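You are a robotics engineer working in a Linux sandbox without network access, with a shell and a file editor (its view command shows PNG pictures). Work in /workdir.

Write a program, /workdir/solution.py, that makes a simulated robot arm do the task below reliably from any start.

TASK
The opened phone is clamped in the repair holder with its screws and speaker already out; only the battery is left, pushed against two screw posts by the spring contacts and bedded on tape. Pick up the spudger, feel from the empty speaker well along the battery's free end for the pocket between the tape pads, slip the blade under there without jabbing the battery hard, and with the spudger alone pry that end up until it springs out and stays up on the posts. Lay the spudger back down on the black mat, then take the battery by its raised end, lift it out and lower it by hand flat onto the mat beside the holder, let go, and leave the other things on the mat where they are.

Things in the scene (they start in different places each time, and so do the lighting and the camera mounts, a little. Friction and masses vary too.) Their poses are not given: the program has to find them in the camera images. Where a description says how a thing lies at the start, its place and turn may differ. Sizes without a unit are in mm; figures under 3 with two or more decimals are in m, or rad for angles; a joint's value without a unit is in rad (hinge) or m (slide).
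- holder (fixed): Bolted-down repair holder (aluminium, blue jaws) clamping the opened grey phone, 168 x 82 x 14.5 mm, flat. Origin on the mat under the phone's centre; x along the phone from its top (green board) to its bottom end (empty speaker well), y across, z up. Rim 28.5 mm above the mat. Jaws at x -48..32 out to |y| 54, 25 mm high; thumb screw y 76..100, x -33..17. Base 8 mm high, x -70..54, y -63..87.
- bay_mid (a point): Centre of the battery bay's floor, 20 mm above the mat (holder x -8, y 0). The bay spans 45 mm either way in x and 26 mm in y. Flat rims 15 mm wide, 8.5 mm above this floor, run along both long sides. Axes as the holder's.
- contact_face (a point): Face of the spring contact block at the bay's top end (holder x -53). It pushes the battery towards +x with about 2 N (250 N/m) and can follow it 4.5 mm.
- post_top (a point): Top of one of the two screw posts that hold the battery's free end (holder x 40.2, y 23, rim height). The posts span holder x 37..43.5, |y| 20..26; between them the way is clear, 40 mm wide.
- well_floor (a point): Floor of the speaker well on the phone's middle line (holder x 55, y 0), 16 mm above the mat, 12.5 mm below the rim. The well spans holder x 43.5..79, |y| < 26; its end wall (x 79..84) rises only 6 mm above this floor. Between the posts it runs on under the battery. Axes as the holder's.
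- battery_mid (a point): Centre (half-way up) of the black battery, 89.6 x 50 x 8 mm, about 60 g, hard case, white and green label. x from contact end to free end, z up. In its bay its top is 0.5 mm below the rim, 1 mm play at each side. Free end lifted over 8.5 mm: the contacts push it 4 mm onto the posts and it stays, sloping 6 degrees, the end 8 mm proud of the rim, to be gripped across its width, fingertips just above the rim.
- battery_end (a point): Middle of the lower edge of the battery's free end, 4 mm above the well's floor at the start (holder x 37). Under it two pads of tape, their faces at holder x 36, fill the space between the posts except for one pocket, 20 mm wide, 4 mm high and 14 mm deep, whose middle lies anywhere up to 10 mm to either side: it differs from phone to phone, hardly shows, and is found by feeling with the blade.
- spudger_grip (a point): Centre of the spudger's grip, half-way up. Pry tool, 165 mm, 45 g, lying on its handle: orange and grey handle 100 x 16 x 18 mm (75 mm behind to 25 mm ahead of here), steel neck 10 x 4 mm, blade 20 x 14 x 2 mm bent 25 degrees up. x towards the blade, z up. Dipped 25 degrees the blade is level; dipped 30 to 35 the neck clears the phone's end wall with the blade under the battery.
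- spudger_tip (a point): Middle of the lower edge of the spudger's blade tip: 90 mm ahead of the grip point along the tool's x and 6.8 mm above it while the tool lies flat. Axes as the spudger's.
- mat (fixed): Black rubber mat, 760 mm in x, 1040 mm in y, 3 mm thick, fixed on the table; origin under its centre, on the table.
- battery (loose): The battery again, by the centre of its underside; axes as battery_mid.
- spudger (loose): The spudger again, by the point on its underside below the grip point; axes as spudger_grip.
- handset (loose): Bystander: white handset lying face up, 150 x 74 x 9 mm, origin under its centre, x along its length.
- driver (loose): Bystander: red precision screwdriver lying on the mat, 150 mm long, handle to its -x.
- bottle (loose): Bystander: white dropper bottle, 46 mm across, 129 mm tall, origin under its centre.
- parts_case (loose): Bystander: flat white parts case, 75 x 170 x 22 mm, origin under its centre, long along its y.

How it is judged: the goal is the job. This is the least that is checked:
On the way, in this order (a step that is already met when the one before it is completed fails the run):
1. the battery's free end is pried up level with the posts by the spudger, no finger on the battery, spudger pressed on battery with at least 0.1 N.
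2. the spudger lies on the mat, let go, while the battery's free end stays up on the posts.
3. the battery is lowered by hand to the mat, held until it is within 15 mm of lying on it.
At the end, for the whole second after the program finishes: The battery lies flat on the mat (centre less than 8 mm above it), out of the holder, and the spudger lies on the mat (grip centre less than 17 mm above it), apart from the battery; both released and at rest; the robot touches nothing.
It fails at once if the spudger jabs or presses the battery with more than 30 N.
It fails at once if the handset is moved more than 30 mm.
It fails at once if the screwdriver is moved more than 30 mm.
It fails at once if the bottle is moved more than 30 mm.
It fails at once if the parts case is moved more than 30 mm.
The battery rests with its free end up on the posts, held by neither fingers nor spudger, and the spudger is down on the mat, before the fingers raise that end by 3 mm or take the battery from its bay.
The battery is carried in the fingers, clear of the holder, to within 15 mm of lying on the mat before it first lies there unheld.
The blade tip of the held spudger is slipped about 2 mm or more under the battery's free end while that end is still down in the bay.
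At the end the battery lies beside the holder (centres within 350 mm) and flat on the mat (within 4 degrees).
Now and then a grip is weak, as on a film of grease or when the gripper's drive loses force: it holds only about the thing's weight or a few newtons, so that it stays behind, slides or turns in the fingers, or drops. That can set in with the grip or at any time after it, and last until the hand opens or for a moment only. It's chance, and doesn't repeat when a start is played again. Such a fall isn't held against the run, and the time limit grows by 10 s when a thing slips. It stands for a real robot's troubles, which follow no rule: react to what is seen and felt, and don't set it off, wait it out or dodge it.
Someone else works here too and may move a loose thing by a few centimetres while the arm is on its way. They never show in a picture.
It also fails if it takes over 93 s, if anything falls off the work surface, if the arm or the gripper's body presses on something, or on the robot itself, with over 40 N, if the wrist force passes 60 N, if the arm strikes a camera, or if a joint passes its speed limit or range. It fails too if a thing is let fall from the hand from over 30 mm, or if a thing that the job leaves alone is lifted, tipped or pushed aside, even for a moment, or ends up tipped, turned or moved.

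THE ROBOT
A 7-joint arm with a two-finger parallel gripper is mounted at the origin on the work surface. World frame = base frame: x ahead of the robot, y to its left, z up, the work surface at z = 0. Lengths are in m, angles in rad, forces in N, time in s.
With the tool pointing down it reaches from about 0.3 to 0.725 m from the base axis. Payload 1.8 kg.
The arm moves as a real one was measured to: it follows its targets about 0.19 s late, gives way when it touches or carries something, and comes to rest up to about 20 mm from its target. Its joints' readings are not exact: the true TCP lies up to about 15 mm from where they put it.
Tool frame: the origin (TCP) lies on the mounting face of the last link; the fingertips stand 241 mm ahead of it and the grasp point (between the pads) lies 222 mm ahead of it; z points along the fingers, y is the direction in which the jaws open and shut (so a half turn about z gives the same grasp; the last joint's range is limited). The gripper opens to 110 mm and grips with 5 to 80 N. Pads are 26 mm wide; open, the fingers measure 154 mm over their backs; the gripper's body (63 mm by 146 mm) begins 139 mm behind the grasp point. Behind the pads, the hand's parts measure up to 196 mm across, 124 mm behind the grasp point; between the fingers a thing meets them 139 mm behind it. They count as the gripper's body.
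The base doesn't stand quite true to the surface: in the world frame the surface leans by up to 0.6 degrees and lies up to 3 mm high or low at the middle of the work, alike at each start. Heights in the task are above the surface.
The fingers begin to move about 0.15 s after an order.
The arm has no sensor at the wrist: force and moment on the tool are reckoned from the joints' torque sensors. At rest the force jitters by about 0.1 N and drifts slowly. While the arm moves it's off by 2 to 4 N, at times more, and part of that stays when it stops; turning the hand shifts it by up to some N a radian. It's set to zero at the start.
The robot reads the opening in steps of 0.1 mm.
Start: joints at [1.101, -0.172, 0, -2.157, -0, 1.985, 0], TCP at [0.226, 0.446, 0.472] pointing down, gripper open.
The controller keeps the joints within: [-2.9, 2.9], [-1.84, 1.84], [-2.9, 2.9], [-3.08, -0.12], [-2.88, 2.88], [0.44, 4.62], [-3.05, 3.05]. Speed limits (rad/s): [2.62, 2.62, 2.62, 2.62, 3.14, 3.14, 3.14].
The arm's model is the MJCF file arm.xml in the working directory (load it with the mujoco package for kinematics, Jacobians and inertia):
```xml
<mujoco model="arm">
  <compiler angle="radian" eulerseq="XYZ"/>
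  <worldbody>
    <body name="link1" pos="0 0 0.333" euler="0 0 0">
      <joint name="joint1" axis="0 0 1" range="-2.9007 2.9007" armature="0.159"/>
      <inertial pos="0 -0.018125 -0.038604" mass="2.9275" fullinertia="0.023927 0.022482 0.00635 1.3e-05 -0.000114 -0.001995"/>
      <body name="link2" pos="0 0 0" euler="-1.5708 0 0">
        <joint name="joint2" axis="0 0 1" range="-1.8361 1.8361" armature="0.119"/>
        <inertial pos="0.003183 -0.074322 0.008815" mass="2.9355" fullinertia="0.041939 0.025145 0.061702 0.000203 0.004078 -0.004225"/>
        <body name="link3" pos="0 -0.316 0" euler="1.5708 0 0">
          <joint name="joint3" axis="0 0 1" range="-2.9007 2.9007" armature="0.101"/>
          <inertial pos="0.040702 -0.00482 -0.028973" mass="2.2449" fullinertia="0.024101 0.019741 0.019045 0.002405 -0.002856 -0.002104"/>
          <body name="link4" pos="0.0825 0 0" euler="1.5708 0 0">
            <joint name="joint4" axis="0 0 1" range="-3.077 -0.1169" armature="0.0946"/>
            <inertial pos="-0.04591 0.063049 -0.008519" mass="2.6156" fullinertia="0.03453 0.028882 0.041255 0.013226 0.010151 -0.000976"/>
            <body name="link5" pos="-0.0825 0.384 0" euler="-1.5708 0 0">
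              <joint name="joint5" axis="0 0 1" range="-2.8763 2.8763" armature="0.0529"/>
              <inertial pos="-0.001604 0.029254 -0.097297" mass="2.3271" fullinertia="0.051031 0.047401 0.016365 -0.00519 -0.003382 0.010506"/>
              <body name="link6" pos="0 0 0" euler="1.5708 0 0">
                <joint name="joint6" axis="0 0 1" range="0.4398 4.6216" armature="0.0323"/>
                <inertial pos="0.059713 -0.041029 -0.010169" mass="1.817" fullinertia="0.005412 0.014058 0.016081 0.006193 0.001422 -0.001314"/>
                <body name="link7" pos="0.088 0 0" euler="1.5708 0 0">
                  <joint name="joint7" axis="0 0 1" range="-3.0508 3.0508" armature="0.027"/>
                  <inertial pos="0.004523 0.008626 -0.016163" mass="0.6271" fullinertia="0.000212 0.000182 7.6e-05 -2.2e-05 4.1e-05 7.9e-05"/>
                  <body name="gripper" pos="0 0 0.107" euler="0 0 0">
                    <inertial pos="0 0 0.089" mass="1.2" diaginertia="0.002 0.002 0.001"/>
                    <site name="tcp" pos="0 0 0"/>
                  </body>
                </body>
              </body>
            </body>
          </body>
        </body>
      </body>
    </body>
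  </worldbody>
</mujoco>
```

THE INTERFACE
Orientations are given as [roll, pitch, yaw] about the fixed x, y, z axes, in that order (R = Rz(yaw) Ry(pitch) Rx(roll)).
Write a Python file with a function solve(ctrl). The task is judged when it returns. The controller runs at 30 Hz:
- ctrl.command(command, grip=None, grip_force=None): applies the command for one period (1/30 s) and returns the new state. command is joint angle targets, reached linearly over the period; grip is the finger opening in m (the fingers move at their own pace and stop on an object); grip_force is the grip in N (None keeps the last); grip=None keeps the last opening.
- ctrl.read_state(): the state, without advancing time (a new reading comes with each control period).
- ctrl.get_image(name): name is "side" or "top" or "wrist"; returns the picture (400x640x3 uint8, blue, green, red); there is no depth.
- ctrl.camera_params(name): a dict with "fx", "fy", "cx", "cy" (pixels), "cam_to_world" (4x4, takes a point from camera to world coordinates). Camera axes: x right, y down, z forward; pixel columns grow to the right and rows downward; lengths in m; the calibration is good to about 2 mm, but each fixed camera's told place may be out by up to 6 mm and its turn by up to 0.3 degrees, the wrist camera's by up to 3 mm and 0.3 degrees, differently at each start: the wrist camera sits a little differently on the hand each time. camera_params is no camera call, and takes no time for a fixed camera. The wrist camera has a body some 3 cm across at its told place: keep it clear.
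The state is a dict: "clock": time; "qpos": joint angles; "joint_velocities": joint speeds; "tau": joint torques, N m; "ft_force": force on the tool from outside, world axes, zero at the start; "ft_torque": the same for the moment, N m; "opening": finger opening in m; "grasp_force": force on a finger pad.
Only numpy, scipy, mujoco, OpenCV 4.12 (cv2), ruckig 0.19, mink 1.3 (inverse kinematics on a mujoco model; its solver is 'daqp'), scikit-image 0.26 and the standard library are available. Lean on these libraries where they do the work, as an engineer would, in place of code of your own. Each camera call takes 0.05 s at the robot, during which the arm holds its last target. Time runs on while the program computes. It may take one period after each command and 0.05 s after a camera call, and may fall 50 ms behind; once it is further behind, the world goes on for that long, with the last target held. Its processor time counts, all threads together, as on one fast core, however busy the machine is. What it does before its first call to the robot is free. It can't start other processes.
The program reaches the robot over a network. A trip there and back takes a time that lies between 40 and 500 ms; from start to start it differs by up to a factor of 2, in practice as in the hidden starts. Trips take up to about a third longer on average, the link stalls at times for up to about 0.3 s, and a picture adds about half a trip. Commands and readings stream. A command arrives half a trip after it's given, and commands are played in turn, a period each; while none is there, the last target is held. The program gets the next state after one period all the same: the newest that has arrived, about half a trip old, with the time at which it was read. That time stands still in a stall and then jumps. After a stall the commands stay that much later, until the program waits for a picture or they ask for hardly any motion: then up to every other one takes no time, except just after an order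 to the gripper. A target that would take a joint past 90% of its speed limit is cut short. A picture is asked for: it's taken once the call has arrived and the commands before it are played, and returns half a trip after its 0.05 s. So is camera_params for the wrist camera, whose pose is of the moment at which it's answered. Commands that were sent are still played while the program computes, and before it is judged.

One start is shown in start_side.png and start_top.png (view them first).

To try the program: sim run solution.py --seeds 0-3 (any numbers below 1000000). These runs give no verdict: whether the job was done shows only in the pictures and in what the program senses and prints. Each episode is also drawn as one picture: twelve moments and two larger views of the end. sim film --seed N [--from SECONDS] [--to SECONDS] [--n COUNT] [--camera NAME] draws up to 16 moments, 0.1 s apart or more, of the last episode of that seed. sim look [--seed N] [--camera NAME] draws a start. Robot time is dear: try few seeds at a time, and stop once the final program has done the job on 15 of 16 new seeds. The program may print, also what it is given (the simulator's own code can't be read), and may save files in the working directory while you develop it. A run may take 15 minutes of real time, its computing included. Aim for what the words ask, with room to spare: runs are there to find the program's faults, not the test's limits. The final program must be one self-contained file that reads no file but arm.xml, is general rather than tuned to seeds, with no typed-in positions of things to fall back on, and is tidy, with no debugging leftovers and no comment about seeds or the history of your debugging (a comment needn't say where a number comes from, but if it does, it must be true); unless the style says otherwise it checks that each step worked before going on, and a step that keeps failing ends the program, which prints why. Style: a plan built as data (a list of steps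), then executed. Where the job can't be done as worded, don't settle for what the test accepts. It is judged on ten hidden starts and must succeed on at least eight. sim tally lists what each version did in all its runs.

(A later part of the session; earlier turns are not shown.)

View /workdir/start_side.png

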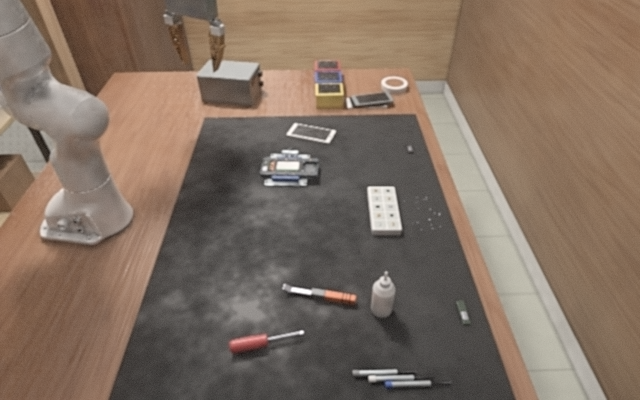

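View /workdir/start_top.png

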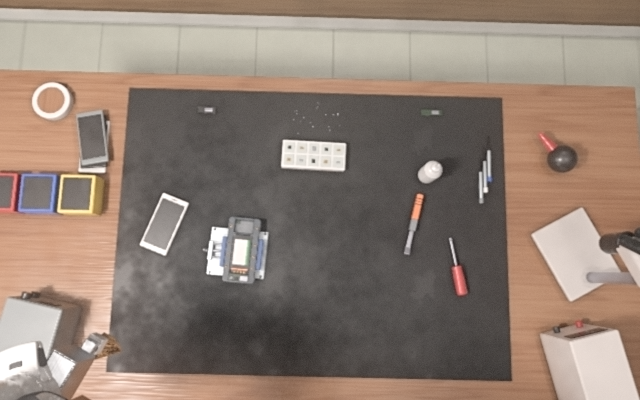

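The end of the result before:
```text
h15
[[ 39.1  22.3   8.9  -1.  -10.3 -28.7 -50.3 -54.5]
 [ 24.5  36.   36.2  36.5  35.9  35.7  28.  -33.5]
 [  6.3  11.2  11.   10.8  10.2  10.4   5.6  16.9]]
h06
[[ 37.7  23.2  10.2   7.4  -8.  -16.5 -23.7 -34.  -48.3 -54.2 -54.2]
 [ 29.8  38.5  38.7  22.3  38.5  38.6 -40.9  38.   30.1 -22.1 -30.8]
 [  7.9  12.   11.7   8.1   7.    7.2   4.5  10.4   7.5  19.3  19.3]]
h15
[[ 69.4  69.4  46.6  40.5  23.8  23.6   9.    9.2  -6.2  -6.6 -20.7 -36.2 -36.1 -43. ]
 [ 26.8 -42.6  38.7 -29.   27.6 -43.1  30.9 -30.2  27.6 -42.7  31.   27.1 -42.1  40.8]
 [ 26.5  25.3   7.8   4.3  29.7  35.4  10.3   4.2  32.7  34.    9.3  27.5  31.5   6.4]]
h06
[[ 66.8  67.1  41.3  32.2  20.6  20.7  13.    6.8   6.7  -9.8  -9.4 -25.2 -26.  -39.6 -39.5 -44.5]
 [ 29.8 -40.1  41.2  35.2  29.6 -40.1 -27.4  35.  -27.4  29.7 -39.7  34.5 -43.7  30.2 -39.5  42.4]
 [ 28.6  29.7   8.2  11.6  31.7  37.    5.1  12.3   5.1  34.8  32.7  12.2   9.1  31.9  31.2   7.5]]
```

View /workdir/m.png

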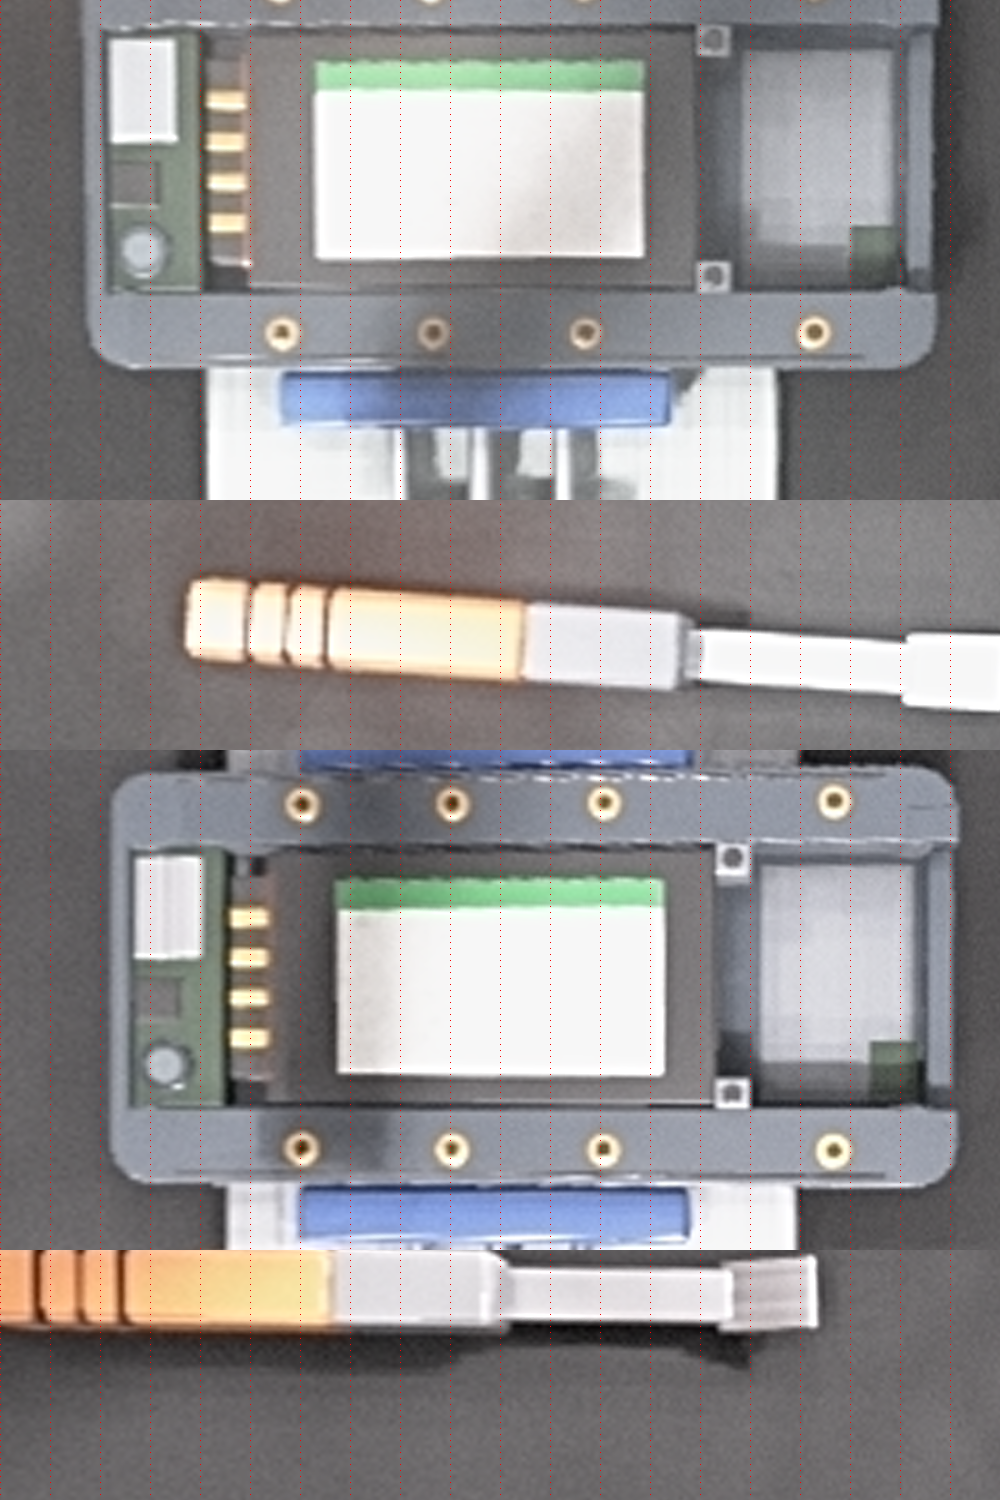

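```bash
cd /workdir; cat > solution.py <<'E'
"""Pry the battery out of the clamped phone with the spudger and lay both on the mat.

The job is the list PLAN at the end of the file. Each step checks its own result and names the
step to go back to if it failed. Lengths are in m; MM converts the sizes written in mm.

Frames all have z up. The "hand" frame lies between the fingertips, with x towards the wrist
camera. Things are found roughly in the top camera and then again, closely, in the wrist camera,
which shares the errors of the joint readings. Heights are settled by touch.
"""
from collections import Counter, deque
from dataclasses import dataclass
from typing import Callable

import cv2
import mink
import mujoco
import numpy as np
from ruckig import InputParameter, Ruckig, Trajectory
from scipy.optimize import least_squares
from scipy.spatial.transform import Rotation

DT = 1 / 30
MM = 1e-3
X, Y, Z = np.eye(3)


class StepFailed(Exception):
    """A step's check failed; `resume` overrides the step at which the plan goes on."""

    def __init__(self, why, resume=None):
        super().__init__(why)
        self.resume = resume


def require(condition, why, resume=None):
    if not condition:
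        raise StepFailed(why, resume)


# ---------------------------------------------------------------- poses

def pose(position=(0, 0, 0), yaw=0.0, dip=0.0):
    """4x4 pose; a positive dip lowers the x axis."""
    T = np.eye(4)
    T[:3, :3] = Rotation.from_euler("ZY", [yaw, dip]).as_matrix()
    T[:3, 3] = position
    return T


def nudged(T, twist):
    """T shifted by twist[:3] and turned by twist[3:], both in its own axes."""
    step = np.eye(4)
    step[:3, :3] = Rotation.from_rotvec(twist[3:]).as_matrix()
    step[:3, 3] = twist[:3]
    return T @ step


def shifted(T, offset):
    return pose(offset) @ T


def at_height(T, z):
    return shifted(T, (z - T[2, 3]) * Z)


def apply(T, points):
    return np.asarray(points) @ T[:3, :3].T + T[:3, 3]


def yaw_of(T):
    return np.arctan2(T[1, 0], T[0, 0])


def dip_of(T):
    return -np.arcsin(T[2, 0])


def wrap(angle):
    return (angle + np.pi) % (2 * np.pi) - np.pi


inv = np.linalg.inv
norm = np.linalg.norm
HAND = np.eye(4)


# ---------------------------------------------------------------- the things' shapes

MAT_TOP = 3 * MM

# Holder frame.
RIM = 28.5 * MM
WELL_FLOOR = 16 * MM
PAD_FACE = 36 * MM
INSERTS = np.array([[x, y, 28.5] for x in (-46, -16, 14, 60) for y in (-34.5, 34.5)]) * MM
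HOLDER_BOXES = np.array([[-84, 84, -41, 41], [-70, 54, -63, 87], [-33, 17, 76, 100]]) * MM
BATTERY_DOWN = pose(np.array([-7.8, 0, 20]) * MM)
BATTERY_UP = pose(np.array([-3.3, 0, 24.4]) * MM, dip=np.radians(-5.7))

# Spudger frame: the grip point. Battery frame: the centre of the underside.
HANDLE_WIDTH = 16 * MM
HANDLE_HALF_HEIGHT = 9 * MM
BLADE_TIP = pose(np.array([90, 0, 6.8]) * MM)
BATTERY_WIDTH = 50 * MM


def outline(*segments):
    """Points along edges (in mm, the brighter side on their left) and the edges' directions."""
    points, directions = [], []
    for start, end, count in segments:
        line = np.linspace(start, end, count + 2)[1:-1] * MM
        points.append(line)
        directions.append(np.tile((line[1] - line[0]) / norm(line[1] - line[0]), (count, 1)))
    return np.vstack(points), np.vstack(directions)


STEEL_EDGES = [((30, -5, 1), (70, -5, 1), 8), ((70, 5, 1), (30, 5, 1), 8),
               ((73, -7, 0), (89, -7, 7.4), 5), ((89, 7, 7.4), (73, 7, 0), 5),
               ((89.6, -6, 7.7), (89.6, 6, 7.7), 8)]
HANDLE_EDGES = [((-55, -8, 4), (22, -8, 4), 10), ((22, 8, 4), (-55, 8, 4), 10),
                ((-75, 5, 7), (-75, -5, 7), 8)]
STEEL_OUTLINE = outline(*STEEL_EDGES)
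SPUDGER_OUTLINE = outline(*STEEL_EDGES, *HANDLE_EDGES)
ORANGE_CENTRE = np.array([-41.5, 0, 9]) * MM
LABEL_OUTLINE = outline(((-31.2, -19.5, 8), (34.2, -19.5, 8), 14), ((34.2, -19.5, 8), (34.2, 19.5, 8), 10),
                        ((34.2, 19.5, 8), (-31.2, 19.5, 8), 14), ((-31.2, 19.5, 8), (-31.2, -19.5, 8), 10))
STRIPE_CENTRE = np.array([1.5, -16.7, 8]) * MM


# ---------------------------------------------------------------- arm

class Kinematics:
    FLANGE_TO_HAND = pose([0, 0, 0.241]) @ np.diag([1.0, -1, -1, 1])

    def __init__(self):
        self.model = mujoco.MjModel.from_xml_path("arm.xml")
        self.model.jnt_range[:] += [0.06, -0.06]
        self.data = mujoco.MjData(self.model)
        self.config = mink.Configuration(self.model)
        self.reach = mink.FrameTask("tcp", "site", position_cost=1.0, orientation_cost=0.5)
        self.limits = [mink.ConfigurationLimit(self.model)]

    def hand(self, q):
        self.data.qpos[:] = q
        mujoco.mj_kinematics(self.model, self.data)
        flange = np.eye(4)
        flange[:3, :3] = self.data.site_xmat[0].reshape(3, 3)
        flange[:3, 3] = self.data.site_xpos[0]
        return flange @ self.FLANGE_TO_HAND

    def jacobian_and_inertia(self, q, acceleration):
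        """The flange's Jacobian, and the joint torques that the acceleration takes."""
        self.data.qpos[:] = q
        mujoco.mj_fwdPosition(self.model, self.data)
        J, torque = np.zeros((6, 7)), np.zeros(7)
        mujoco.mj_jacSite(self.model, self.data, J[:3], J[3:], 0)
        mujoco.mj_mulM(self.model, self.data, torque, acceleration)
        return J, torque

    def track(self, hand, q, iterations=2, damping=1e-4):
        """Joint angles near q that put the hand at the given pose."""
        self.config.update(q)
        self.reach.set_target(mink.SE3.from_matrix(hand @ inv(self.FLANGE_TO_HAND)))
        for _ in range(iterations):
            step = mink.solve_ik(self.config, [self.reach], 1.0, "daqp", damping=damping, limits=self.limits)
            self.config.integrate_inplace(step, 1.0)
        return self.config.q.copy()

    def posture(self, hand, q_now):
        """Elbow-up joint angles for the pose: well inside the limits, and quickly reached."""
        bearing = np.arctan2(hand[1, 3], hand[0, 3])
        turn = wrap(bearing - yaw_of(hand))
        guesses = [q_now] + [np.array([bearing - swivel, 0.3, swivel, -2.1, 0, 2.4, np.clip(q7, -2.7, 2.7)])
                             for q7 in (turn, turn - 2 * np.pi * np.sign(turn)) if abs(q7) < 3.7
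                             for swivel in np.sign(-q7) * np.array([0, 0.4, 0.8])]
        best, best_cost = None, np.inf
        for guess in guesses:
            q = self.track(hand, guess, 14, 3e-3)
            margin = np.minimum(q - self.model.jnt_range[:, 0], self.model.jnt_range[:, 1] - q)
            cost = (np.max(abs(q - q_now) / Arm.JOINT_SPEED) + 12 * np.maximum(0, 0.25 - margin).sum()
                    + 0.6 * abs(q[2]) + 3 * max(0, 0.1 - q[1]) * abs(q[2]))
            if abs(self.hand(q) - hand).max() < 1e-3 and cost < best_cost:
                best, best_cost = q, cost
        require(best is not None, "the pose is out of reach")
        return best


def profile(start, goal, speed, acceleration, jerk):
    """Jerk-limited rest-to-rest motion, sampled once per control period."""
    request = InputParameter(len(start))
    request.current_position, request.target_position = list(start), list(goal)
    request.max_velocity, request.max_acceleration, request.max_jerk = list(speed), list(acceleration), list(jerk)
    motion = Trajectory(len(start))
    Ruckig(len(start)).calculate(request, motion)
    times = np.minimum(np.arange(1, np.ceil(motion.duration / DT) + 1) * DT, motion.duration)
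    return [np.array(motion.at_time(t)[0]) for t in times]


class Arm:
    """Makes the soft arm follow a reference, by offsetting the targets for sag, friction and lag.

    The gains and torques below were fitted to recorded free motions of this arm.
    """
    JOINT_STIFFNESS = np.diag([40.0, 30, 50, 25, 35, 25, 10])
    FLANGE_STIFFNESS = np.diag([400.0] * 3 + [15.0] * 3)
    JOINT_DAMPING = np.diag([4.4, 6.3, 5.4, 5.3, 3.3, 2.35, 1.2])
    FLANGE_DAMPING = np.diag([37.0] * 3 + [2.0] * 3)
    FRICTION = np.array([0.83, 1.2, 0.76, 0.85, 0.83, 0.62, 0.37])
    TORQUE_OFFSET = np.array([0.22, 0.4, 0.0, -0.27, 0.06, 0.07, -0.05])
    SAG_FORCE, SAG_ARM = 4.6, 0.08

    JOINT_SPEED = np.array([1.2, 1.2, 1.2, 1.2, 1.8, 1.8, 2.1])
    JOINT_ACCELERATION = np.array([2.5, 2.5, 2.5, 2.5, 4, 4, 4])

    def __init__(self, ctrl, kinematics):
        self.ctrl, self.kin = ctrl, kinematics
        self.state = ctrl.read_state()
        self.ref = np.array(self.state["qpos"])
        self.velocity = np.zeros(7)
        self.trim = np.zeros(7)
        self.order = {}
        self.recent = deque(maxlen=5)

    def where(self, tool=HAND):
        """Measured pose of a frame that moves with the hand."""
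        return self.kin.hand(self.state["qpos"]) @ tool

    def aim(self, tool=HAND):
        """Reference pose of that frame."""
        return self.kin.hand(self.ref) @ tool

    def shortfall(self, tool=HAND):
        return (self.aim(tool) - self.where(tool))[:3, 3]

    def tick(self, q, learn=False):
        """One control period towards q. With `learn`, the error left is integrated away."""
        velocity = (q - self.ref) / DT
        J, inertia = self.kin.jacobian_and_inertia(q, (velocity - self.velocity) / DT)
        stiffness = self.JOINT_STIFFNESS + J.T @ self.FLANGE_STIFFNESS @ J
        damping = self.JOINT_DAMPING + J.T @ self.FLANGE_DAMPING @ J
        error = q - self.state["qpos"]
        if learn:
            self.trim = np.clip(self.trim + stiffness @ error * DT / 0.5, -0.6, 0.6)
        lever = -self.SAG_ARM * self.kin.hand(q)[:3, 2]
        sag = self.SAG_FORCE * J.T @ np.r_[Z, np.cross(lever, Z)]
        friction = 0.95 * self.FRICTION * np.clip((error + 0.2 * velocity) / 6e-4, -1, 1)
        torque = self.TORQUE_OFFSET + self.trim + sag + friction + damping @ velocity + 0.7 * inertia
        target = np.clip(q + np.linalg.solve(stiffness, torque), *(self.kin.model.jnt_range + [-0.04, 0.04]).T)
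        self.ref, self.velocity = q, velocity
        self.state = self.ctrl.command(target, **self.order)
        self.order = {}
        if not self.recent or self.state["clock"] > self.recent[-1][0]:
            self.recent.append((self.state["clock"], self.where()[:3, 3], self.state["opening"]))

    def put(self, T, tool=HAND):
        self.tick(self.kin.track(T @ inv(tool), self.ref))

    def catch_up(self):
        """Returns once the commands sent so far are played; the wrist camera answers only then."""
        self.tick(self.ref)
        self.ctrl.camera_params("wrist")
        self.recent.clear()

    def is_still(self):
        return len(self.recent) == 5 and norm(self.recent[-1][1] - self.recent[0][1]) < 0.25 * MM

    def settle(self, tolerance=None, tool=HAND):
        """Waits for rest and, in free space, for the given accuracy."""
        self.catch_up()
        for i in range(45):
            self.tick(self.ref, learn=tolerance is not None and i > 4)
            if self.is_still() and (tolerance is None or norm(self.shortfall(tool)) < tolerance):
                return

    def path_to(self, T, tool=HAND):
        goal = self.kin.posture(T @ inv(tool), self.ref)
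        return profile(self.ref, goal, self.JOINT_SPEED, self.JOINT_ACCELERATION, 6 * self.JOINT_ACCELERATION)

    def follow(self, path):
        for q in path:
            self.tick(q)

    def line(self, T, tool=HAND, speed=0.25):
        """Moves the tool frame straight to T."""
        start = self.aim(tool)
        relative = inv(start) @ T
        twist = np.r_[relative[:3, 3], Rotation.from_matrix(relative[:3, :3]).as_rotvec()]
        length = max(norm(twist[:3]), 0.25 * norm(twist[3:]), 1e-6)
        for s in profile([0], [length], [speed], [0.7], [5.0]):
            self.put(nudged(start, twist * s[0] / length), tool)

    def touch(self, direction, limit, tool=HAND, speed=0.02):
        """Advances until something holds the tool back, and stays pressed on it with a few newtons.

        Returns False if nothing was met within `limit`.
        """
        start, travel = self.aim(tool), 0.0
        before = self.shortfall(tool) @ direction if self.is_still() else 0.0
        while True:
            self.recent.clear()
            while travel < limit:
                travel += speed * DT
                self.put(shifted(start, travel * direction), tool)
                held_back = self.shortfall(tool) @ direction - before
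                advance = (self.recent[-1][1] - self.recent[0][1]) @ direction
                if held_back > 12 * MM or (held_back > 5 * MM and len(self.recent) == 5 and advance < speed * DT):
                    break
            self.settle()
            if self.shortfall(tool) @ direction - before > 2.5 * MM:
                return True
            if travel >= limit:
                return False

    def set_fingers(self, opening, force=None):
        """Orders the fingers along with the next command."""
        self.order = {"grip": opening, "grip_force": force}

    def wait_for_fingers(self):
        for _ in range(8):
            self.tick(self.ref)
        self.catch_up()
        for _ in range(60):
            self.tick(self.ref)
            if len(self.recent) == 5 and abs(self.recent[-1][2] - self.recent[0][2]) < 0.25 * MM:
                return

    def holds(self, width):
        return abs(self.state["opening"] - width) < 3 * MM and self.state["grasp_force"] > 1


# ---------------------------------------------------------------- vision

class View:
    """A picture with the pose of its camera."""

    def __init__(self, image, params):
        self.image = image
        self.camera = np.array(params["cam_to_world"])
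        self.focal = np.array([params["fx"], params["fy"]])
        self.centre = np.array([params["cx"], params["cy"]])
        self.brightness = cv2.GaussianBlur(image.max(axis=2).astype(np.float32), (0, 0), 0.7)

    def project(self, points):
        local = apply(inv(self.camera), points)
        return local[..., :2] / local[..., 2:] * self.focal + self.centre

    def on_plane(self, pixels, z):
        rays = np.c_[(pixels - self.centre) / self.focal, np.ones(len(pixels))] @ self.camera[:3, :3].T
        return self.camera[:3, 3] + rays * (z - self.camera[2, 3]) / rays[:, 2:]

    def sample(self, pixels, picture=None):
        picture = self.brightness if picture is None else picture
        return cv2.remap(picture, pixels.astype(np.float32), None, cv2.INTER_LINEAR)

    def mean_brightness(self, points):
        return self.sample(self.project(points)[None]).mean()

    def channels(self):
        return cv2.split(self.image.astype(np.float32))

    def bars(self, mask, z, lengths, widths):
        """(centre, direction) on the plane z of each bar-shaped blob of that size, longest first."""
        count, labels, stats, _ = cv2.connectedComponentsWithStats(mask.astype(np.uint8))
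        found = []
        for i in range(1, count):
            left, top, width, height, area = stats[i]
            if not 15 <= area <= 6000:
                continue
            pixels = np.argwhere(labels[top:top + height, left:left + width] == i)[:, ::-1] + [left, top]
            points = self.on_plane(pixels, z)
            centre = points.mean(axis=0)
            axes = np.linalg.svd(points - centre, full_matrices=False)[2]
            size = np.ptp(points @ axes.T, axis=0)
            if lengths[0] < size[0] < lengths[1] and widths[0] < size[1] < widths[1] and within_reach(centre):
                found.append((size[0], centre, axes[0]))
        return [bar[1:] for bar in sorted(found, key=lambda bar: -bar[0])]


def within_reach(point):
    return 0.25 < norm(point[:2]) < 0.85 and point[0] > 0.2 and abs(point[1]) < 0.5


def fit_outline(views, T, shape, spread, reaches=(10, 5, 3)):
    """Refines the pose T so that the shape's edges lie on the pictures' edges.

    `spread` is how far T may be out along and about its own axes. Returns the pose and the share
    of the outline that was found.
    """
    points, directions = shape
    twist = np.zeros(6)
    for reach in reaches:
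        steps = np.arange(-reach - 1, reach + 1.01, 0.5)
        current, marks = nudged(T, twist), []
        for view in views:
            pixels = view.project(apply(current, points))
            along = view.project(apply(current, points + directions * MM)) - pixels
            inward = np.c_[along[:, 1], -along[:, 0]] / norm(along, axis=1, keepdims=True)
            profiles = view.sample(pixels[:, None] + steps[:, None] * inward[:, None])
            rise = profiles[:, 4:] - profiles[:, :-4]
            best = rise.argmax(axis=1)
            peak = rise.max(axis=1, keepdims=True)
            weights = np.maximum(rise - 0.6 * peak, 1e-6) * (abs(np.arange(rise.shape[1]) - best[:, None]) <= 3)
            offset = weights @ steps[2:-2] / weights.sum(axis=1)
            marks.append((view, pixels + offset[:, None] * inward, inward, peak[:, 0] > 12))

        def misses(twist):
            world = apply(nudged(T, twist), points)
            return np.concatenate([((view.project(world) - edge) * inward).sum(axis=1)[seen]
                                   for view, edge, inward, seen in marks])

        twist = spread * least_squares(lambda u: np.r_[misses(u * spread), 0.7 * u], twist / spread,
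                                       loss="soft_l1", f_scale=0.7, max_nfev=12).x
    return nudged(T, twist), np.sum(abs(misses(twist)) < 1.5) / (len(points) * len(views))


def spot_holder(view):
    """Rough pose of the holder, from its two blue jaws; its base sticks out on the +y side."""
    blue, _, red = view.channels()
    for threshold in (22, 16, 30, 12):
        jaws = view.bars(blue - red > threshold, MAT_TOP + 25 * MM, (0.055, 0.105), (0.003, 0.03))
        for i, (a, _) in enumerate(jaws):
            for b, _ in jaws[:i]:
                if abs(norm(a - b) - 0.096) < 0.012:
                    yaw = np.arctan2(*(a - b)[1::-1])
                    options = [at_height(pose((a + b) / 2, yaw + turn) @ pose(8 * MM * X), MAT_TOP)
                               for turn in (np.pi / 2, -np.pi / 2)]
                    base = np.array([[x, 74, 8] for x in (-58, -50, -42, 26, 34, 42)]) * MM
                    return max(options, key=lambda T: view.mean_brightness(apply(T, base)))
    raise StepFailed("the holder is not in the top picture")


def measure_holder(view, guess, leeway):
    """Pose of the holder, from the brass inserts in the phone's rims."""
    blue, green, red = view.channels()
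    yellow = np.minimum(red, 1.15 * green) - blue
    blob = cv2.GaussianBlur(yellow, (0, 0), 2) - cv2.GaussianBlur(yellow, (0, 0), 5)
    rows, cols = np.nonzero(((blob == cv2.dilate(blob, np.ones((9, 9)))) & (blob > 7))[1:-1, 1:-1])
    rows, cols = rows + 1, cols + 1

    def vertex(before, after):
        return 0.5 * (before - after) / (before + after - 2 * blob[rows, cols] - 1e-6)

    pixels = np.c_[cols + vertex(blob[rows, cols - 1], blob[rows, cols + 1]),
                   rows + vertex(blob[rows - 1, cols], blob[rows + 1, cols])]
    spots = apply(inv(guess), view.on_plane(pixels, guess[2, 3] + RIM))
    close = norm(spots[:, None] - INSERTS, axis=2).min(axis=1) < leeway + 5 * MM
    pixels, spots = pixels[close], spots[close]
    require(len(spots) >= 4, "the phone's inserts are not in the wrist picture")

    best, T = -1, guess
    for yaw in np.radians(np.arange(-8, 8.1, 2)):
        turned = apply(pose(yaw=yaw), INSERTS)
        offsets = (spots[:, None] - turned).reshape(-1, 3)
        for offset in offsets[norm(offsets, axis=1) < leeway]:
            gaps = norm(spots[:, None] - turned - offset, axis=2).min(axis=0)
            score = np.maximum(0, 1 - (gaps / (6 * MM)) ** 2).sum()
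            if score > best:
                best, T = score, guess @ pose(offset, yaw)
    for gate in (6, 3, 1.5):
        gaps = norm(pixels[:, None] - view.project(apply(T, INSERTS)), axis=2)
        seen = gaps.min(axis=0) < gate
        require(seen.sum() >= 4, "too few of the phone's inserts match")
        matches = pixels[gaps.argmin(axis=0)[seen]]
        step = least_squares(lambda u: (view.project(apply(T @ pose(u[:3], u[3]), INSERTS[seen])) - matches).ravel(),
                             np.zeros(4), x_scale=0.01, loss="soft_l1", f_scale=0.5).x
        T = T @ pose(step[:3], step[3])
    return T


def spot_spudger(view):
    """Rough poses that the spudger may have, lying flat, from its orange handle."""
    blue, green, red = view.channels()
    orange = (red - blue > 55) & (green - blue > 0.18 * (red - blue)) & (red > 130)
    orange = cv2.morphologyEx(orange.astype(np.uint8), cv2.MORPH_CLOSE, np.ones((5, 5)))
    front = np.array([[x, 0, 4] for x in range(-2, 70, 4)]) * MM
    poses = []
    for centre, axis in view.bars(orange, MAT_TOP + 18 * MM, (0.04, 0.095), (0.008, 0.034)):
        options = [pose(centre, np.arctan2(axis[1], axis[0]) + turn) @ pose(-ORANGE_CENTRE) for turn in (0, np.pi)]
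        poses.append(max(options, key=lambda T: view.mean_brightness(apply(T, front))))
    return poses


def spot_battery(view, z):
    """Rough poses that the battery may have, its underside at z, from the label's green stripe."""
    blue, green, red = view.channels()
    label = np.array([[x, y, 8] for x in (-20, 0, 20) for y in (-6, 2, 10)]) * MM
    poses = []
    for centre, axis in view.bars(green - (red + blue) / 2 > 28, z + 8 * MM, (0.035, 0.085), (0.001, 0.014)):
        options = [pose(centre, np.arctan2(axis[1], axis[0]) + turn) @ pose(-STRIPE_CENTRE) for turn in (0, np.pi)]
        poses.append(max(options, key=lambda T: view.mean_brightness(apply(T, label))))
    return poses


def best_fit(views, guesses, shape, spread, least):
    """The guess whose outline fits best, refined; None if less than that share of it is found."""
    fits = [fit_outline(views, T, shape, spread) for T in guesses]
    T, share = max(fits, key=lambda fit: fit[1], default=(None, 0))
    return T if share >= least else None


def spread_of(mm, degrees):
    return np.r_[np.array(mm) * MM, np.radians(degrees)]


class MatMap:
    """Where the mat is free, from the top picture."""
    CELL = 4 * MM
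    ORIGIN = np.array([0.1, -0.6])

    def __init__(self, view):
        cells = np.stack(np.meshgrid(np.arange(225), np.arange(300), indexing="ij"), axis=-1)
        self.points = np.dstack([cells * self.CELL + self.ORIGIN, np.full(cells.shape[:2], MAT_TOP)])
        picture = view.sample(view.project(self.points), cv2.GaussianBlur(view.image, (0, 0), 0.8))
        bright = picture.max(axis=2)
        background = cv2.morphologyEx(bright, cv2.MORPH_OPEN, np.ones((25, 25)))
        sharp = cv2.morphologyEx(bright, cv2.MORPH_GRADIENT, np.ones((3, 3))) > 40
        taken = (sharp & (bright - background > 45)) | (np.ptp(picture, axis=2) > 35)
        contours = cv2.findContours((~taken).astype(np.uint8), cv2.RETR_CCOMP, cv2.CHAIN_APPROX_NONE)[0]
        regions = cv2.connectedComponents((~taken).astype(np.uint8), connectivity=4)[1]
        self.taken = regions != np.bincount(regions[~taken]).argmax()

    def boxes(self, T, boxes, margin=0.0):
        local = apply(inv(T), self.points)
        x, y = local[..., 0], local[..., 1]
        return np.any([(x > x0 - margin) & (x < x1 + margin) & (y > y0 - margin) & (y < y1 + margin)
                       for x0, x1, y0, y1 in boxes], axis=0)

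    def clearance(self, points, taken):
        distance = cv2.distanceTransform((~taken).astype(np.uint8), cv2.DIST_L2, 5) * self.CELL
        cells = np.rint((points[..., :2] - self.ORIGIN) / self.CELL).astype(int)
        cells = np.clip(cells, 0, np.array(taken.shape) - 1)
        return distance[cells[..., 0], cells[..., 1]]

    def free_place(self, near, footprint, taken, extra_turn=0.0):
        """A hand pose close to `near` with room round the footprint, turned with the arm's bearing."""
        spots = self.points[::3, ::3].reshape(-1, 3)
        distance = norm(spots[:, :2] - near[:2, 3], axis=1)
        radius = norm(spots[:, :2], axis=1)
        keep = (radius > 0.38) & (radius < 0.68) & (distance < 0.3)
        spots, distance = spots[keep], distance[keep]
        yaw = yaw_of(near) + extra_turn + np.arctan2(spots[:, 1], spots[:, 0]) - np.arctan2(near[1, 3], near[0, 3])
        covered = (spots[:, 0] + 1j * spots[:, 1])[:, None] + np.exp(1j * yaw)[:, None] * (footprint @ [1, 1j])
        room = self.clearance(np.dstack([covered.real, covered.imag]), taken).min(axis=1)
        best = np.argmax(np.minimum(room, 35 * MM) - 0.1 * distance)
        require(room[best] > 10 * MM, "there is no free place on the mat")
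        return pose(spots[best], yaw[best])


def grid(x0, x1, y0, y1):
    """Points that cover a rectangle given in mm."""
    return np.array([[x, y] for x in np.linspace(x0, x1, 2 + (x1 - x0) // 15)
                     for y in np.linspace(y0, y1, 2 + (y1 - y0) // 15)]) * MM


# ---------------------------------------------------------------- the job

PRY_DIP = np.radians(30)
SPUDGER_GRASP = pose(np.array([5, 0, -7.5]) * MM)
SPUDGER_BOX = np.array([[-75, 90, -8, 8]]) * MM
SPUDGER_FOOTPRINT = np.vstack([grid(-80, 85, -8, 8), grid(-13, 13, -45, 45)])
BATTERY_FOOTPRINT = np.vstack([grid(-15, 75, -25, 25), grid(-13, 13, -50, 50)])
BATTERY_GRIP_X = 30 * MM
SWEEP = 9 * MM


class Job:
    """The steps of the plan, and what they have found out so far."""

    def __init__(self, ctrl):
        self.ctrl = ctrl
        self.arm = Arm(ctrl, Kinematics())
        self.map = None
        self.holder = self.spudger = self.battery = None    # poses in the world
        self.held = None                                    # pose of the held thing in the hand
        self.battery_place = None
        self.pocket = None                                  # holder y at which the blade went in
        self.floor = None                                   # holder z at which the tip felt the floor

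    # -- shared moves and looks

    def look(self, camera="wrist"):
        return View(self.ctrl.get_image(camera), self.ctrl.camera_params(camera))

    def rise_to(self, z, tool=HAND):
        aim = self.arm.aim(tool)
        if aim[2, 3] < z - 2 * MM:
            self.arm.line(at_height(aim, z), tool)

    def travel(self, T, tool=HAND):
        """Swings to T, high over the things on the mat if the way leads close by one of them."""
        arm = self.arm
        path = arm.path_to(T, tool)
        reach = np.c_[SPUDGER_FOOTPRINT, np.zeros(len(SPUDGER_FOOTPRINT))]
        swept = np.array([apply(arm.kin.hand(q), reach) for q in path[::3] + [arm.ref]])
        low = swept[swept[..., 2] < 0.15]
        if len(low) and self.map.clearance(low, self.map.taken).min() < 15 * MM:
            self.rise_to(0.17)
            arm.follow(arm.path_to(at_height(T, max(0.17, T[2, 3])), tool))
            arm.line(T, tool)
        else:
            arm.follow(path)

    def obstacles(self):
        return self.map.taken | self.map.boxes(self.holder, HOLDER_BOXES)

    @property
    def tip(self):
        return self.held @ BLADE_TIP

    def tip_pose(self, x, y, z):
        return self.holder @ pose([x, y, z], np.pi, PRY_DIP)

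    def tip_position(self):
        """Measured place of the blade's tip in the holder's frame."""
        return (inv(self.holder) @ self.arm.where(self.tip))[:3, 3]

    def battery_grasp(self, height):
        """Hand pose over the battery's raised end, the fingertips that high in the holder's frame."""
        return self.holder @ pose([BATTERY_GRIP_X - 3 * MM, 0, height], np.pi)

    def battery_lift(self, view):
        """How far the label has gone from where it is with the battery down (0) to up (1)."""
        spread = spread_of([3, 1.5, 1], [1, 3, 2])
        seen = best_fit([view], [self.holder @ BATTERY_DOWN, self.holder @ BATTERY_UP], LABEL_OUTLINE, spread, 0.6)
        require(seen is not None, "the battery's label is not seen in the bay")
        edge = np.array([34.2, 0, 8]) * MM
        down, up, now = (view.project(apply(T, edge))
                         for T in (self.holder @ BATTERY_DOWN, self.holder @ BATTERY_UP, seen))
        self.battery = seen
        return (now - down) @ (up - down) / norm(up - down) ** 2

    # -- steps

    def survey(self):
        view = self.look("top")
        self.holder = spot_holder(view)
        found = spot_spudger(view)
        require(found, "the spudger is not in the top picture")
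        self.spudger = found[0]
        self.map = MatMap(view)
        self.map.taken &= ~(self.map.boxes(self.holder, HOLDER_BOXES, 15 * MM)
                            | self.map.boxes(self.spudger, SPUDGER_BOX, 15 * MM))

    def find_spudger(self):
        arm = self.arm
        arm.set_fingers(0.07, 40)
        self.travel(at_height(self.spudger @ SPUDGER_GRASP, 0.09))
        arm.settle()
        view = self.look()
        self.spudger = best_fit([view], spot_spudger(view) + [self.spudger], SPUDGER_OUTLINE,
                                spread_of([10, 10, 10], [0.3, 0.3, 6]), 0.6)
        require(self.spudger is not None, "the spudger is not under the hand")

    def grasp_spudger(self):
        arm = self.arm
        for _ in range(3):
            grasp = pose((self.spudger @ SPUDGER_GRASP)[:3, 3], yaw_of(self.spudger))
            arm.line(shifted(grasp, 24 * MM * Z))
            arm.settle(1.5 * MM)
            view = self.look()
            seen = best_fit([view], spot_spudger(view) + [self.spudger], SPUDGER_OUTLINE,
                            spread_of([10, 10, 5], [0.3, 0.3, 6]), 0.6)
            require(seen is not None, "the spudger is not between the fingers")
            moved, self.spudger = norm((seen - self.spudger)[:2, 3]), seen
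            if moved < 8 * MM:
                break
        grasp = pose((self.spudger @ SPUDGER_GRASP)[:3, 3], yaw_of(self.spudger))
        arm.set_fingers(0.045)
        arm.line(shifted(grasp, 6 * MM * Z))
        require(arm.touch(-Z, 25 * MM), "the fingertips did not find the mat")
        arm.line(at_height(grasp, arm.where()[2, 3] + 1.8 * MM))
        arm.settle()
        arm.set_fingers(0.0, 80)
        arm.wait_for_fingers()
        require(arm.holds(HANDLE_WIDTH), "the fingers did not close on the handle")
        self.held = inv(SPUDGER_GRASP)

    def lift_spudger(self):
        arm = self.arm
        self.rise_to(0.09)
        arm.settle()
        view = self.look()
        hand = arm.where()
        seen, share = fit_outline([view], hand @ self.held, STEEL_OUTLINE, spread_of([5, 4, 0.3], [0.1, 0.3, 1]))
        require(arm.holds(HANDLE_WIDTH) and share > 0.7, "the spudger did not come up with the hand")
        self.held = inv(hand) @ seen

    def bring_blade_to_well(self):
        arm = self.arm
        self.travel(self.tip_pose(-5 * MM, 0, 0.075), self.tip)
        arm.settle()
        view = self.look()
        self.holder = measure_holder(view, self.holder, 35 * MM)
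        y = SWEEP if self.pocket is None else self.pocket
        arm.line(self.tip_pose(44 * MM, y, RIM + 9 * MM), self.tip)
        arm.settle(0.8 * MM, self.tip)
        view = self.look()
        self.holder = measure_holder(view, self.holder, 6 * MM)
        arm.line(self.tip_pose(44 * MM, y, WELL_FLOOR + 6 * MM), self.tip, 0.06)
        require(arm.touch(-Z, 20 * MM, self.tip), "the blade did not find the well's floor")
        self.floor = self.tip_position()[2]
        require(abs(self.floor - WELL_FLOOR) < 6 * MM, "the blade is not on the well's floor")

    def feel_for_pocket(self):
        """Pushes the blade lightly along the floor against the tape, and slides it sideways."""
        arm = self.arm
        z = self.floor - 2 * MM
        y = SWEEP if self.pocket is None else self.pocket
        push = PAD_FACE - 14 * MM
        arm.line(self.tip_pose(44 * MM, y, z), self.tip)
        arm.line(self.tip_pose(push, y, z), self.tip, 0.02)
        arm.settle()
        for side in (-1, 1):
            while self.tip_position()[0] > PAD_FACE - 4 * MM and side * self.tip_position()[1] < SWEEP + 1 * MM:
                if side * y > SWEEP + 14 * MM:
                    break
                y += side * 7 * MM * DT
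                arm.put(self.tip_pose(push, y, z), self.tip)
        require(self.tip_position()[0] < PAD_FACE - 4 * MM, "the blade found no pocket")
        self.pocket = self.tip_position()[1]
        arm.line(self.tip_pose(push, self.pocket, z), self.tip, 0.03)
        arm.settle()
        self.look()

    def pry(self):
        arm = self.arm
        x, y, _ = self.tip_position()
        z = self.floor - 2 * MM
        arm.line(self.tip_pose(x, y, z), self.tip)
        while self.tip_position()[2] < self.floor + 11 * MM:
            z += 10 * MM * DT
            require(z < self.floor + 50 * MM, "the battery's end does not come up")
            arm.put(self.tip_pose(x, y, z), self.tip)
        arm.line(self.tip_pose(x + 2 * MM, y, self.floor + 12.5 * MM), self.tip)
        arm.settle()
        self.look()

    def withdraw_blade(self):
        arm = self.arm
        x, y, _ = self.tip_position()
        arm.line(self.tip_pose(x + 2 * MM, y, self.floor + 6 * MM), self.tip, 0.03)
        arm.line(self.tip_pose(48 * MM, y, self.floor + 7 * MM), self.tip, 0.05)
        arm.line(self.tip_pose(52 * MM, y, 0.055), self.tip)
        arm.line(self.tip_pose(10 * MM, 0, 0.085), self.tip)
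        arm.settle()
        view = self.look()
        self.holder = measure_holder(view, self.holder, 8 * MM)

    def lay_spudger_down(self):
        arm = self.arm
        near = self.battery_grasp(0)
        self.battery_place = self.map.free_place(near, BATTERY_FOOTPRINT, self.obstacles())
        taken = self.obstacles() | self.map.boxes(self.battery_place, np.array([[-15, 75, -50, 50]]) * MM)
        place = self.map.free_place(near, SPUDGER_FOOTPRINT, taken, 0.3 * np.sign(arm.ref[6]))
        self.travel(at_height(place, 0.08))
        arm.line(at_height(place, self.holder[2, 3] + 14 * MM))
        require(arm.touch(-Z, 35 * MM), "the spudger did not reach the mat")
        arm.line(shifted(arm.where(), -1 * MM * Z))
        self.spudger = arm.where(self.held)
        arm.set_fingers(0.045, 40)
        arm.wait_for_fingers()
        self.held = None
        self.rise_to(0.075)
        self.look()

    def grasp_battery(self):
        arm = self.arm
        arm.set_fingers(0.066, 40)
        self.travel(self.battery_grasp(0.075))
        arm.settle()
        view = self.look()
        self.holder = measure_holder(view, self.holder, 25 * MM)
        require(self.battery_lift(view) > 0.6, "the battery's end is not up on the posts")
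        arm.line(self.battery_grasp(RIM + 7 * MM))
        require(arm.touch(-Z, 20 * MM), "the fingertips did not find the rims")
        arm.line(at_height(self.battery_grasp(0), arm.where()[2, 3] + 1.2 * MM))
        arm.settle()
        self.look()
        arm.set_fingers(0.0, 40)
        arm.wait_for_fingers()
        require(arm.holds(BATTERY_WIDTH), "the fingers did not close on the battery")
        self.held = inv(arm.where()) @ self.holder @ BATTERY_UP

    def lift_battery(self):
        arm = self.arm
        arm.line(shifted(arm.aim(), 3 * MM * self.holder[:3, 0] + 8 * MM * Z), speed=0.04)
        arm.line(pose(arm.aim(self.held)[:3, 3] + 16 * MM * Z, yaw_of(self.holder)), self.held)
        arm.settle()
        self.look()

    def lay_battery_down(self):
        arm = self.arm
        place = self.battery_place @ self.held
        place = pose(place[:3, 3], yaw_of(place))
        arm.line(at_height(place, arm.aim(self.held)[2, 3]), self.held)
        arm.line(at_height(place, self.holder[2, 3] + 8 * MM), self.held)
        require(arm.touch(-Z, 30 * MM), "the battery did not reach the mat")
        arm.line(shifted(arm.where(), -1 * MM * Z))
        self.look()
        arm.set_fingers(0.07)
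        arm.wait_for_fingers()
        self.rise_to(0.09)
        arm.settle()
        self.look()


@dataclass(frozen=True)
class Step:
    name: str
    action: Callable[[Job], None]
    on_failure: str = None
    tries: int = 1


PLAN = [Step(f.__name__, f) for f in (
    Job.survey, Job.find_spudger, Job.grasp_spudger, Job.lift_spudger, Job.bring_blade_to_well,
    Job.feel_for_pocket, Job.pry, Job.withdraw_blade, Job.lay_spudger_down, Job.grasp_battery,
    Job.lift_battery, Job.lay_battery_down)]


def solve(ctrl):
    job = Job(ctrl)
    for step in PLAN:
        try:
            step.action(job)
        except StepFailed as failure:
            print(step.name, failure)
            return
E
cat > dev.py <<'E'
import sys,pickle,time,os,json,traceback,types
S=types.ModuleType('S');sys.modules['S']=S
exec(compile(open('solution.py').read(),'solution.py','exec'),S.__dict__)
import numpy as np, dataclasses
np.set_printoptions(precision=1,suppress=True,linewidth=160)
def solve(ctrl):
    log=[];imgs=[];cur={'tag':'','job':None}
    tick=S.Arm.tick
    def t2(self,*a,**k):
        tick(self,*a,**k);j=cur['job']
        log.append(dict(self.state,ref=self.ref,tag=cur['tag'],holder=j.holder,held=j.held,trim=self.trim))
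    S.Arm.tick=t2
    look=S.Job.look
    def l2(self,camera='wrist'):
        v=look(self,camera);imgs.append(dict(tag=cur['tag'],cam=camera,image=v.image,params=dict(cam_to_world=v.camera,fx=v.focal[0],fy=v.focal[1],cx=v.centre[0],cy=v.centre[1]),state=self.arm.state,holder=self.holder,held=self.held,spudger=self.spudger,battery=self.battery));return v
    S.Job.look=l2
    def wrapstep(st):
        def f(job):
            cur['tag']=st.name;cur['job']=job
            try: return st.action(job)
            finally:
                s=job.arm.state;x=''
                if job.held is not None and job.holder is not None: x=f"tip {job.tip_position()*1e3} held {job.held[:3,3]*1e3}"
                print(f"{s['clock']:5.1f} {st.name} open {s['opening']*1e3:.1f} gf {s['grasp_force']:.0f} {x}")
        return dataclasses.replace(st,action=f)
    S.PLAN[:]=[wrapstep(s) for s in S.PLAN]
    if os.path.exists('inject.py'): exec(open('inject.py').read(),dict(S=S,cur=cur,ctrl=ctrl,np=np,log=log))
    try: S.solve(ctrl)
    except Exception: print(traceback.format_exc())
    h=imgs[0]['params']['cam_to_world'];fn=f"d/r_{int(abs(h[:3,3].sum())*1e6)%10000:04d}.pkl";print(fn)
    pickle.dump((log,imgs),open(fn,'wb'))
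E
sed -i '/contours = cv2.findContours/d' solution.py
cat > v2.py <<'E'
from solution import *
import pickle,glob,time
np.set_printoptions(precision=1,suppress=True,linewidth=160)
def P(T): return None if T is None else np.r_[T[:3,3]*1e3,np.degrees([yaw_of(T),dip_of(T)])]
O=[]
for f in sorted(glob.glob('d/s0*')):
    v=View(*pickle.load(open(f,'rb'))['top']);t=time.time();print(P(spot_holder(v)),[P(T) for T in spot_spudger(v)],[P(T) for T in spot_battery(v,.023)]);O.append(MatMap(v).taken*255);print(time.time()-t)
cv2.imwrite('m.png',np.vstack([np.hstack(O[:2]),np.hstack(O[2:])]).astype('u1'))
for f in sorted(glob.glob('d/e1*')):
    L,I=pickle.load(open(f,'rb'));I={i[0]:View(*i[1:3]) for i in I};H=spot_holder(I['top']);print('H',P(H))
    for n in('h15','h06'):
        t=time.time();T=measure_holder(I[n],H,.035);b,s=fit_outline([I[n]],T@BATTERY_DOWN,LABEL_OUTLINE,spread_of([3,1.5,1],[1,3,2]));print(n,P(T),P(inv(T)@b),s,[P(inv(T)@x) for x in spot_battery(I[n],T[2,3]+.02)],time.time()-t)
    print('S',[P(T) for T in spot_spudger(I['top'])])
    for n in('s15','s05'):
        for g in spot_spudger(I[n]):
            t=time.time();T,s=fit_outline([I[n]],g,SPUDGER_OUTLINE,spread_of([10,10,10],[.3,.3,6]));print(n,P(g),P(T),s,time.time()-t)
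E
python v2.py
```

View /workdir/m.png

```text
[544.7 -99.1   3.    4.2  -0. ] [array([566.5, 148.4,  12. ,  49. ,  -0. ])] []
0.022731542587280273
[585.1 160.2   3.  -18.5  -0. ] [array([ 536.6, -118.1,   12. ,  107.4,   -0. ])] []
0.017636775970458984
[ 565.2 -113.3    3.    21.3   -0. ] [array([403.8, 171. ,  12. , -14.5,  -0. ])] []
0.020665645599365234
[531.9  77.5   3.  -22.6  -0. ] [array([ 555.5, -168.7,   12. ,   42.9,   -0. ])] []
0.0241854190826416
H [ 565.2 -113.3    3.    21.3   -0. ]
h15 [ 575.7 -133.4    5.5   20.5   -0. ] [-8.2  0.4 20.4 -0.1  1.3] 1.0 [array([-6.7, -0. , 20. ,  0.3, -0. ])] 0.024236440658569336
h06 [ 575.  -129.6    5.3   20.6   -0. ] [-8.4 -0.  19.7 -0.  -0.7] 1.0 [array([-7.8,  0.1, 20. ,  0.2, -0. ])] 0.026747703552246094
S [array([403.8, 171. ,  12. , -14.5,  -0. ])]
s15 [353.5 439.   12.  109.   -0. ] [353.4 445.1   8.5 109.4   0. ] 0.27419354838709675 0.012389659881591797
s15 [425.7 161.4  12.  -11.5  -0. ] [419.1 162.8  13.6 -15.   -0. ] 1.0 0.008196115493774414
s05 [309.1  39.9  12.   60.3  -0. ] [293.2  28.8  -9.4  58.4   0. ] 0.2903225806451613 0.010581493377685547
H [585.1 160.2   3.  -18.5  -0. ]
h15 [593.  150.6   3.9 -19.   -0. ] [-8.2  0.5 20.5 -0.2  0.7] 1.0 [array([-7.1,  0.3, 20. , -0.2, -0. ])] 0.022971153259277344
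h06 [591.1 154.1   4.7 -18.8  -0. ] [-7.9  0.3 20.1  0.2 -1.4] 1.0 [array([-6. ,  0.4, 20. , -0.5, -0. ])] 0.02270197868347168
S [array([ 536.6, -118.1,   12. ,  107.4,   -0. ])]
s15 [ 562.4 -142.9   12.   107.6   -0. ] [ 562.3 -142.8   19.1  107.4    0. ] 1.0 0.009130477905273438
s05 [ 561.4 -139.6   12.   107.9   -0. ] [ 561.3 -139.2   18.8  107.6   -0. ] 0.9838709677419355 0.008513212203979492
```

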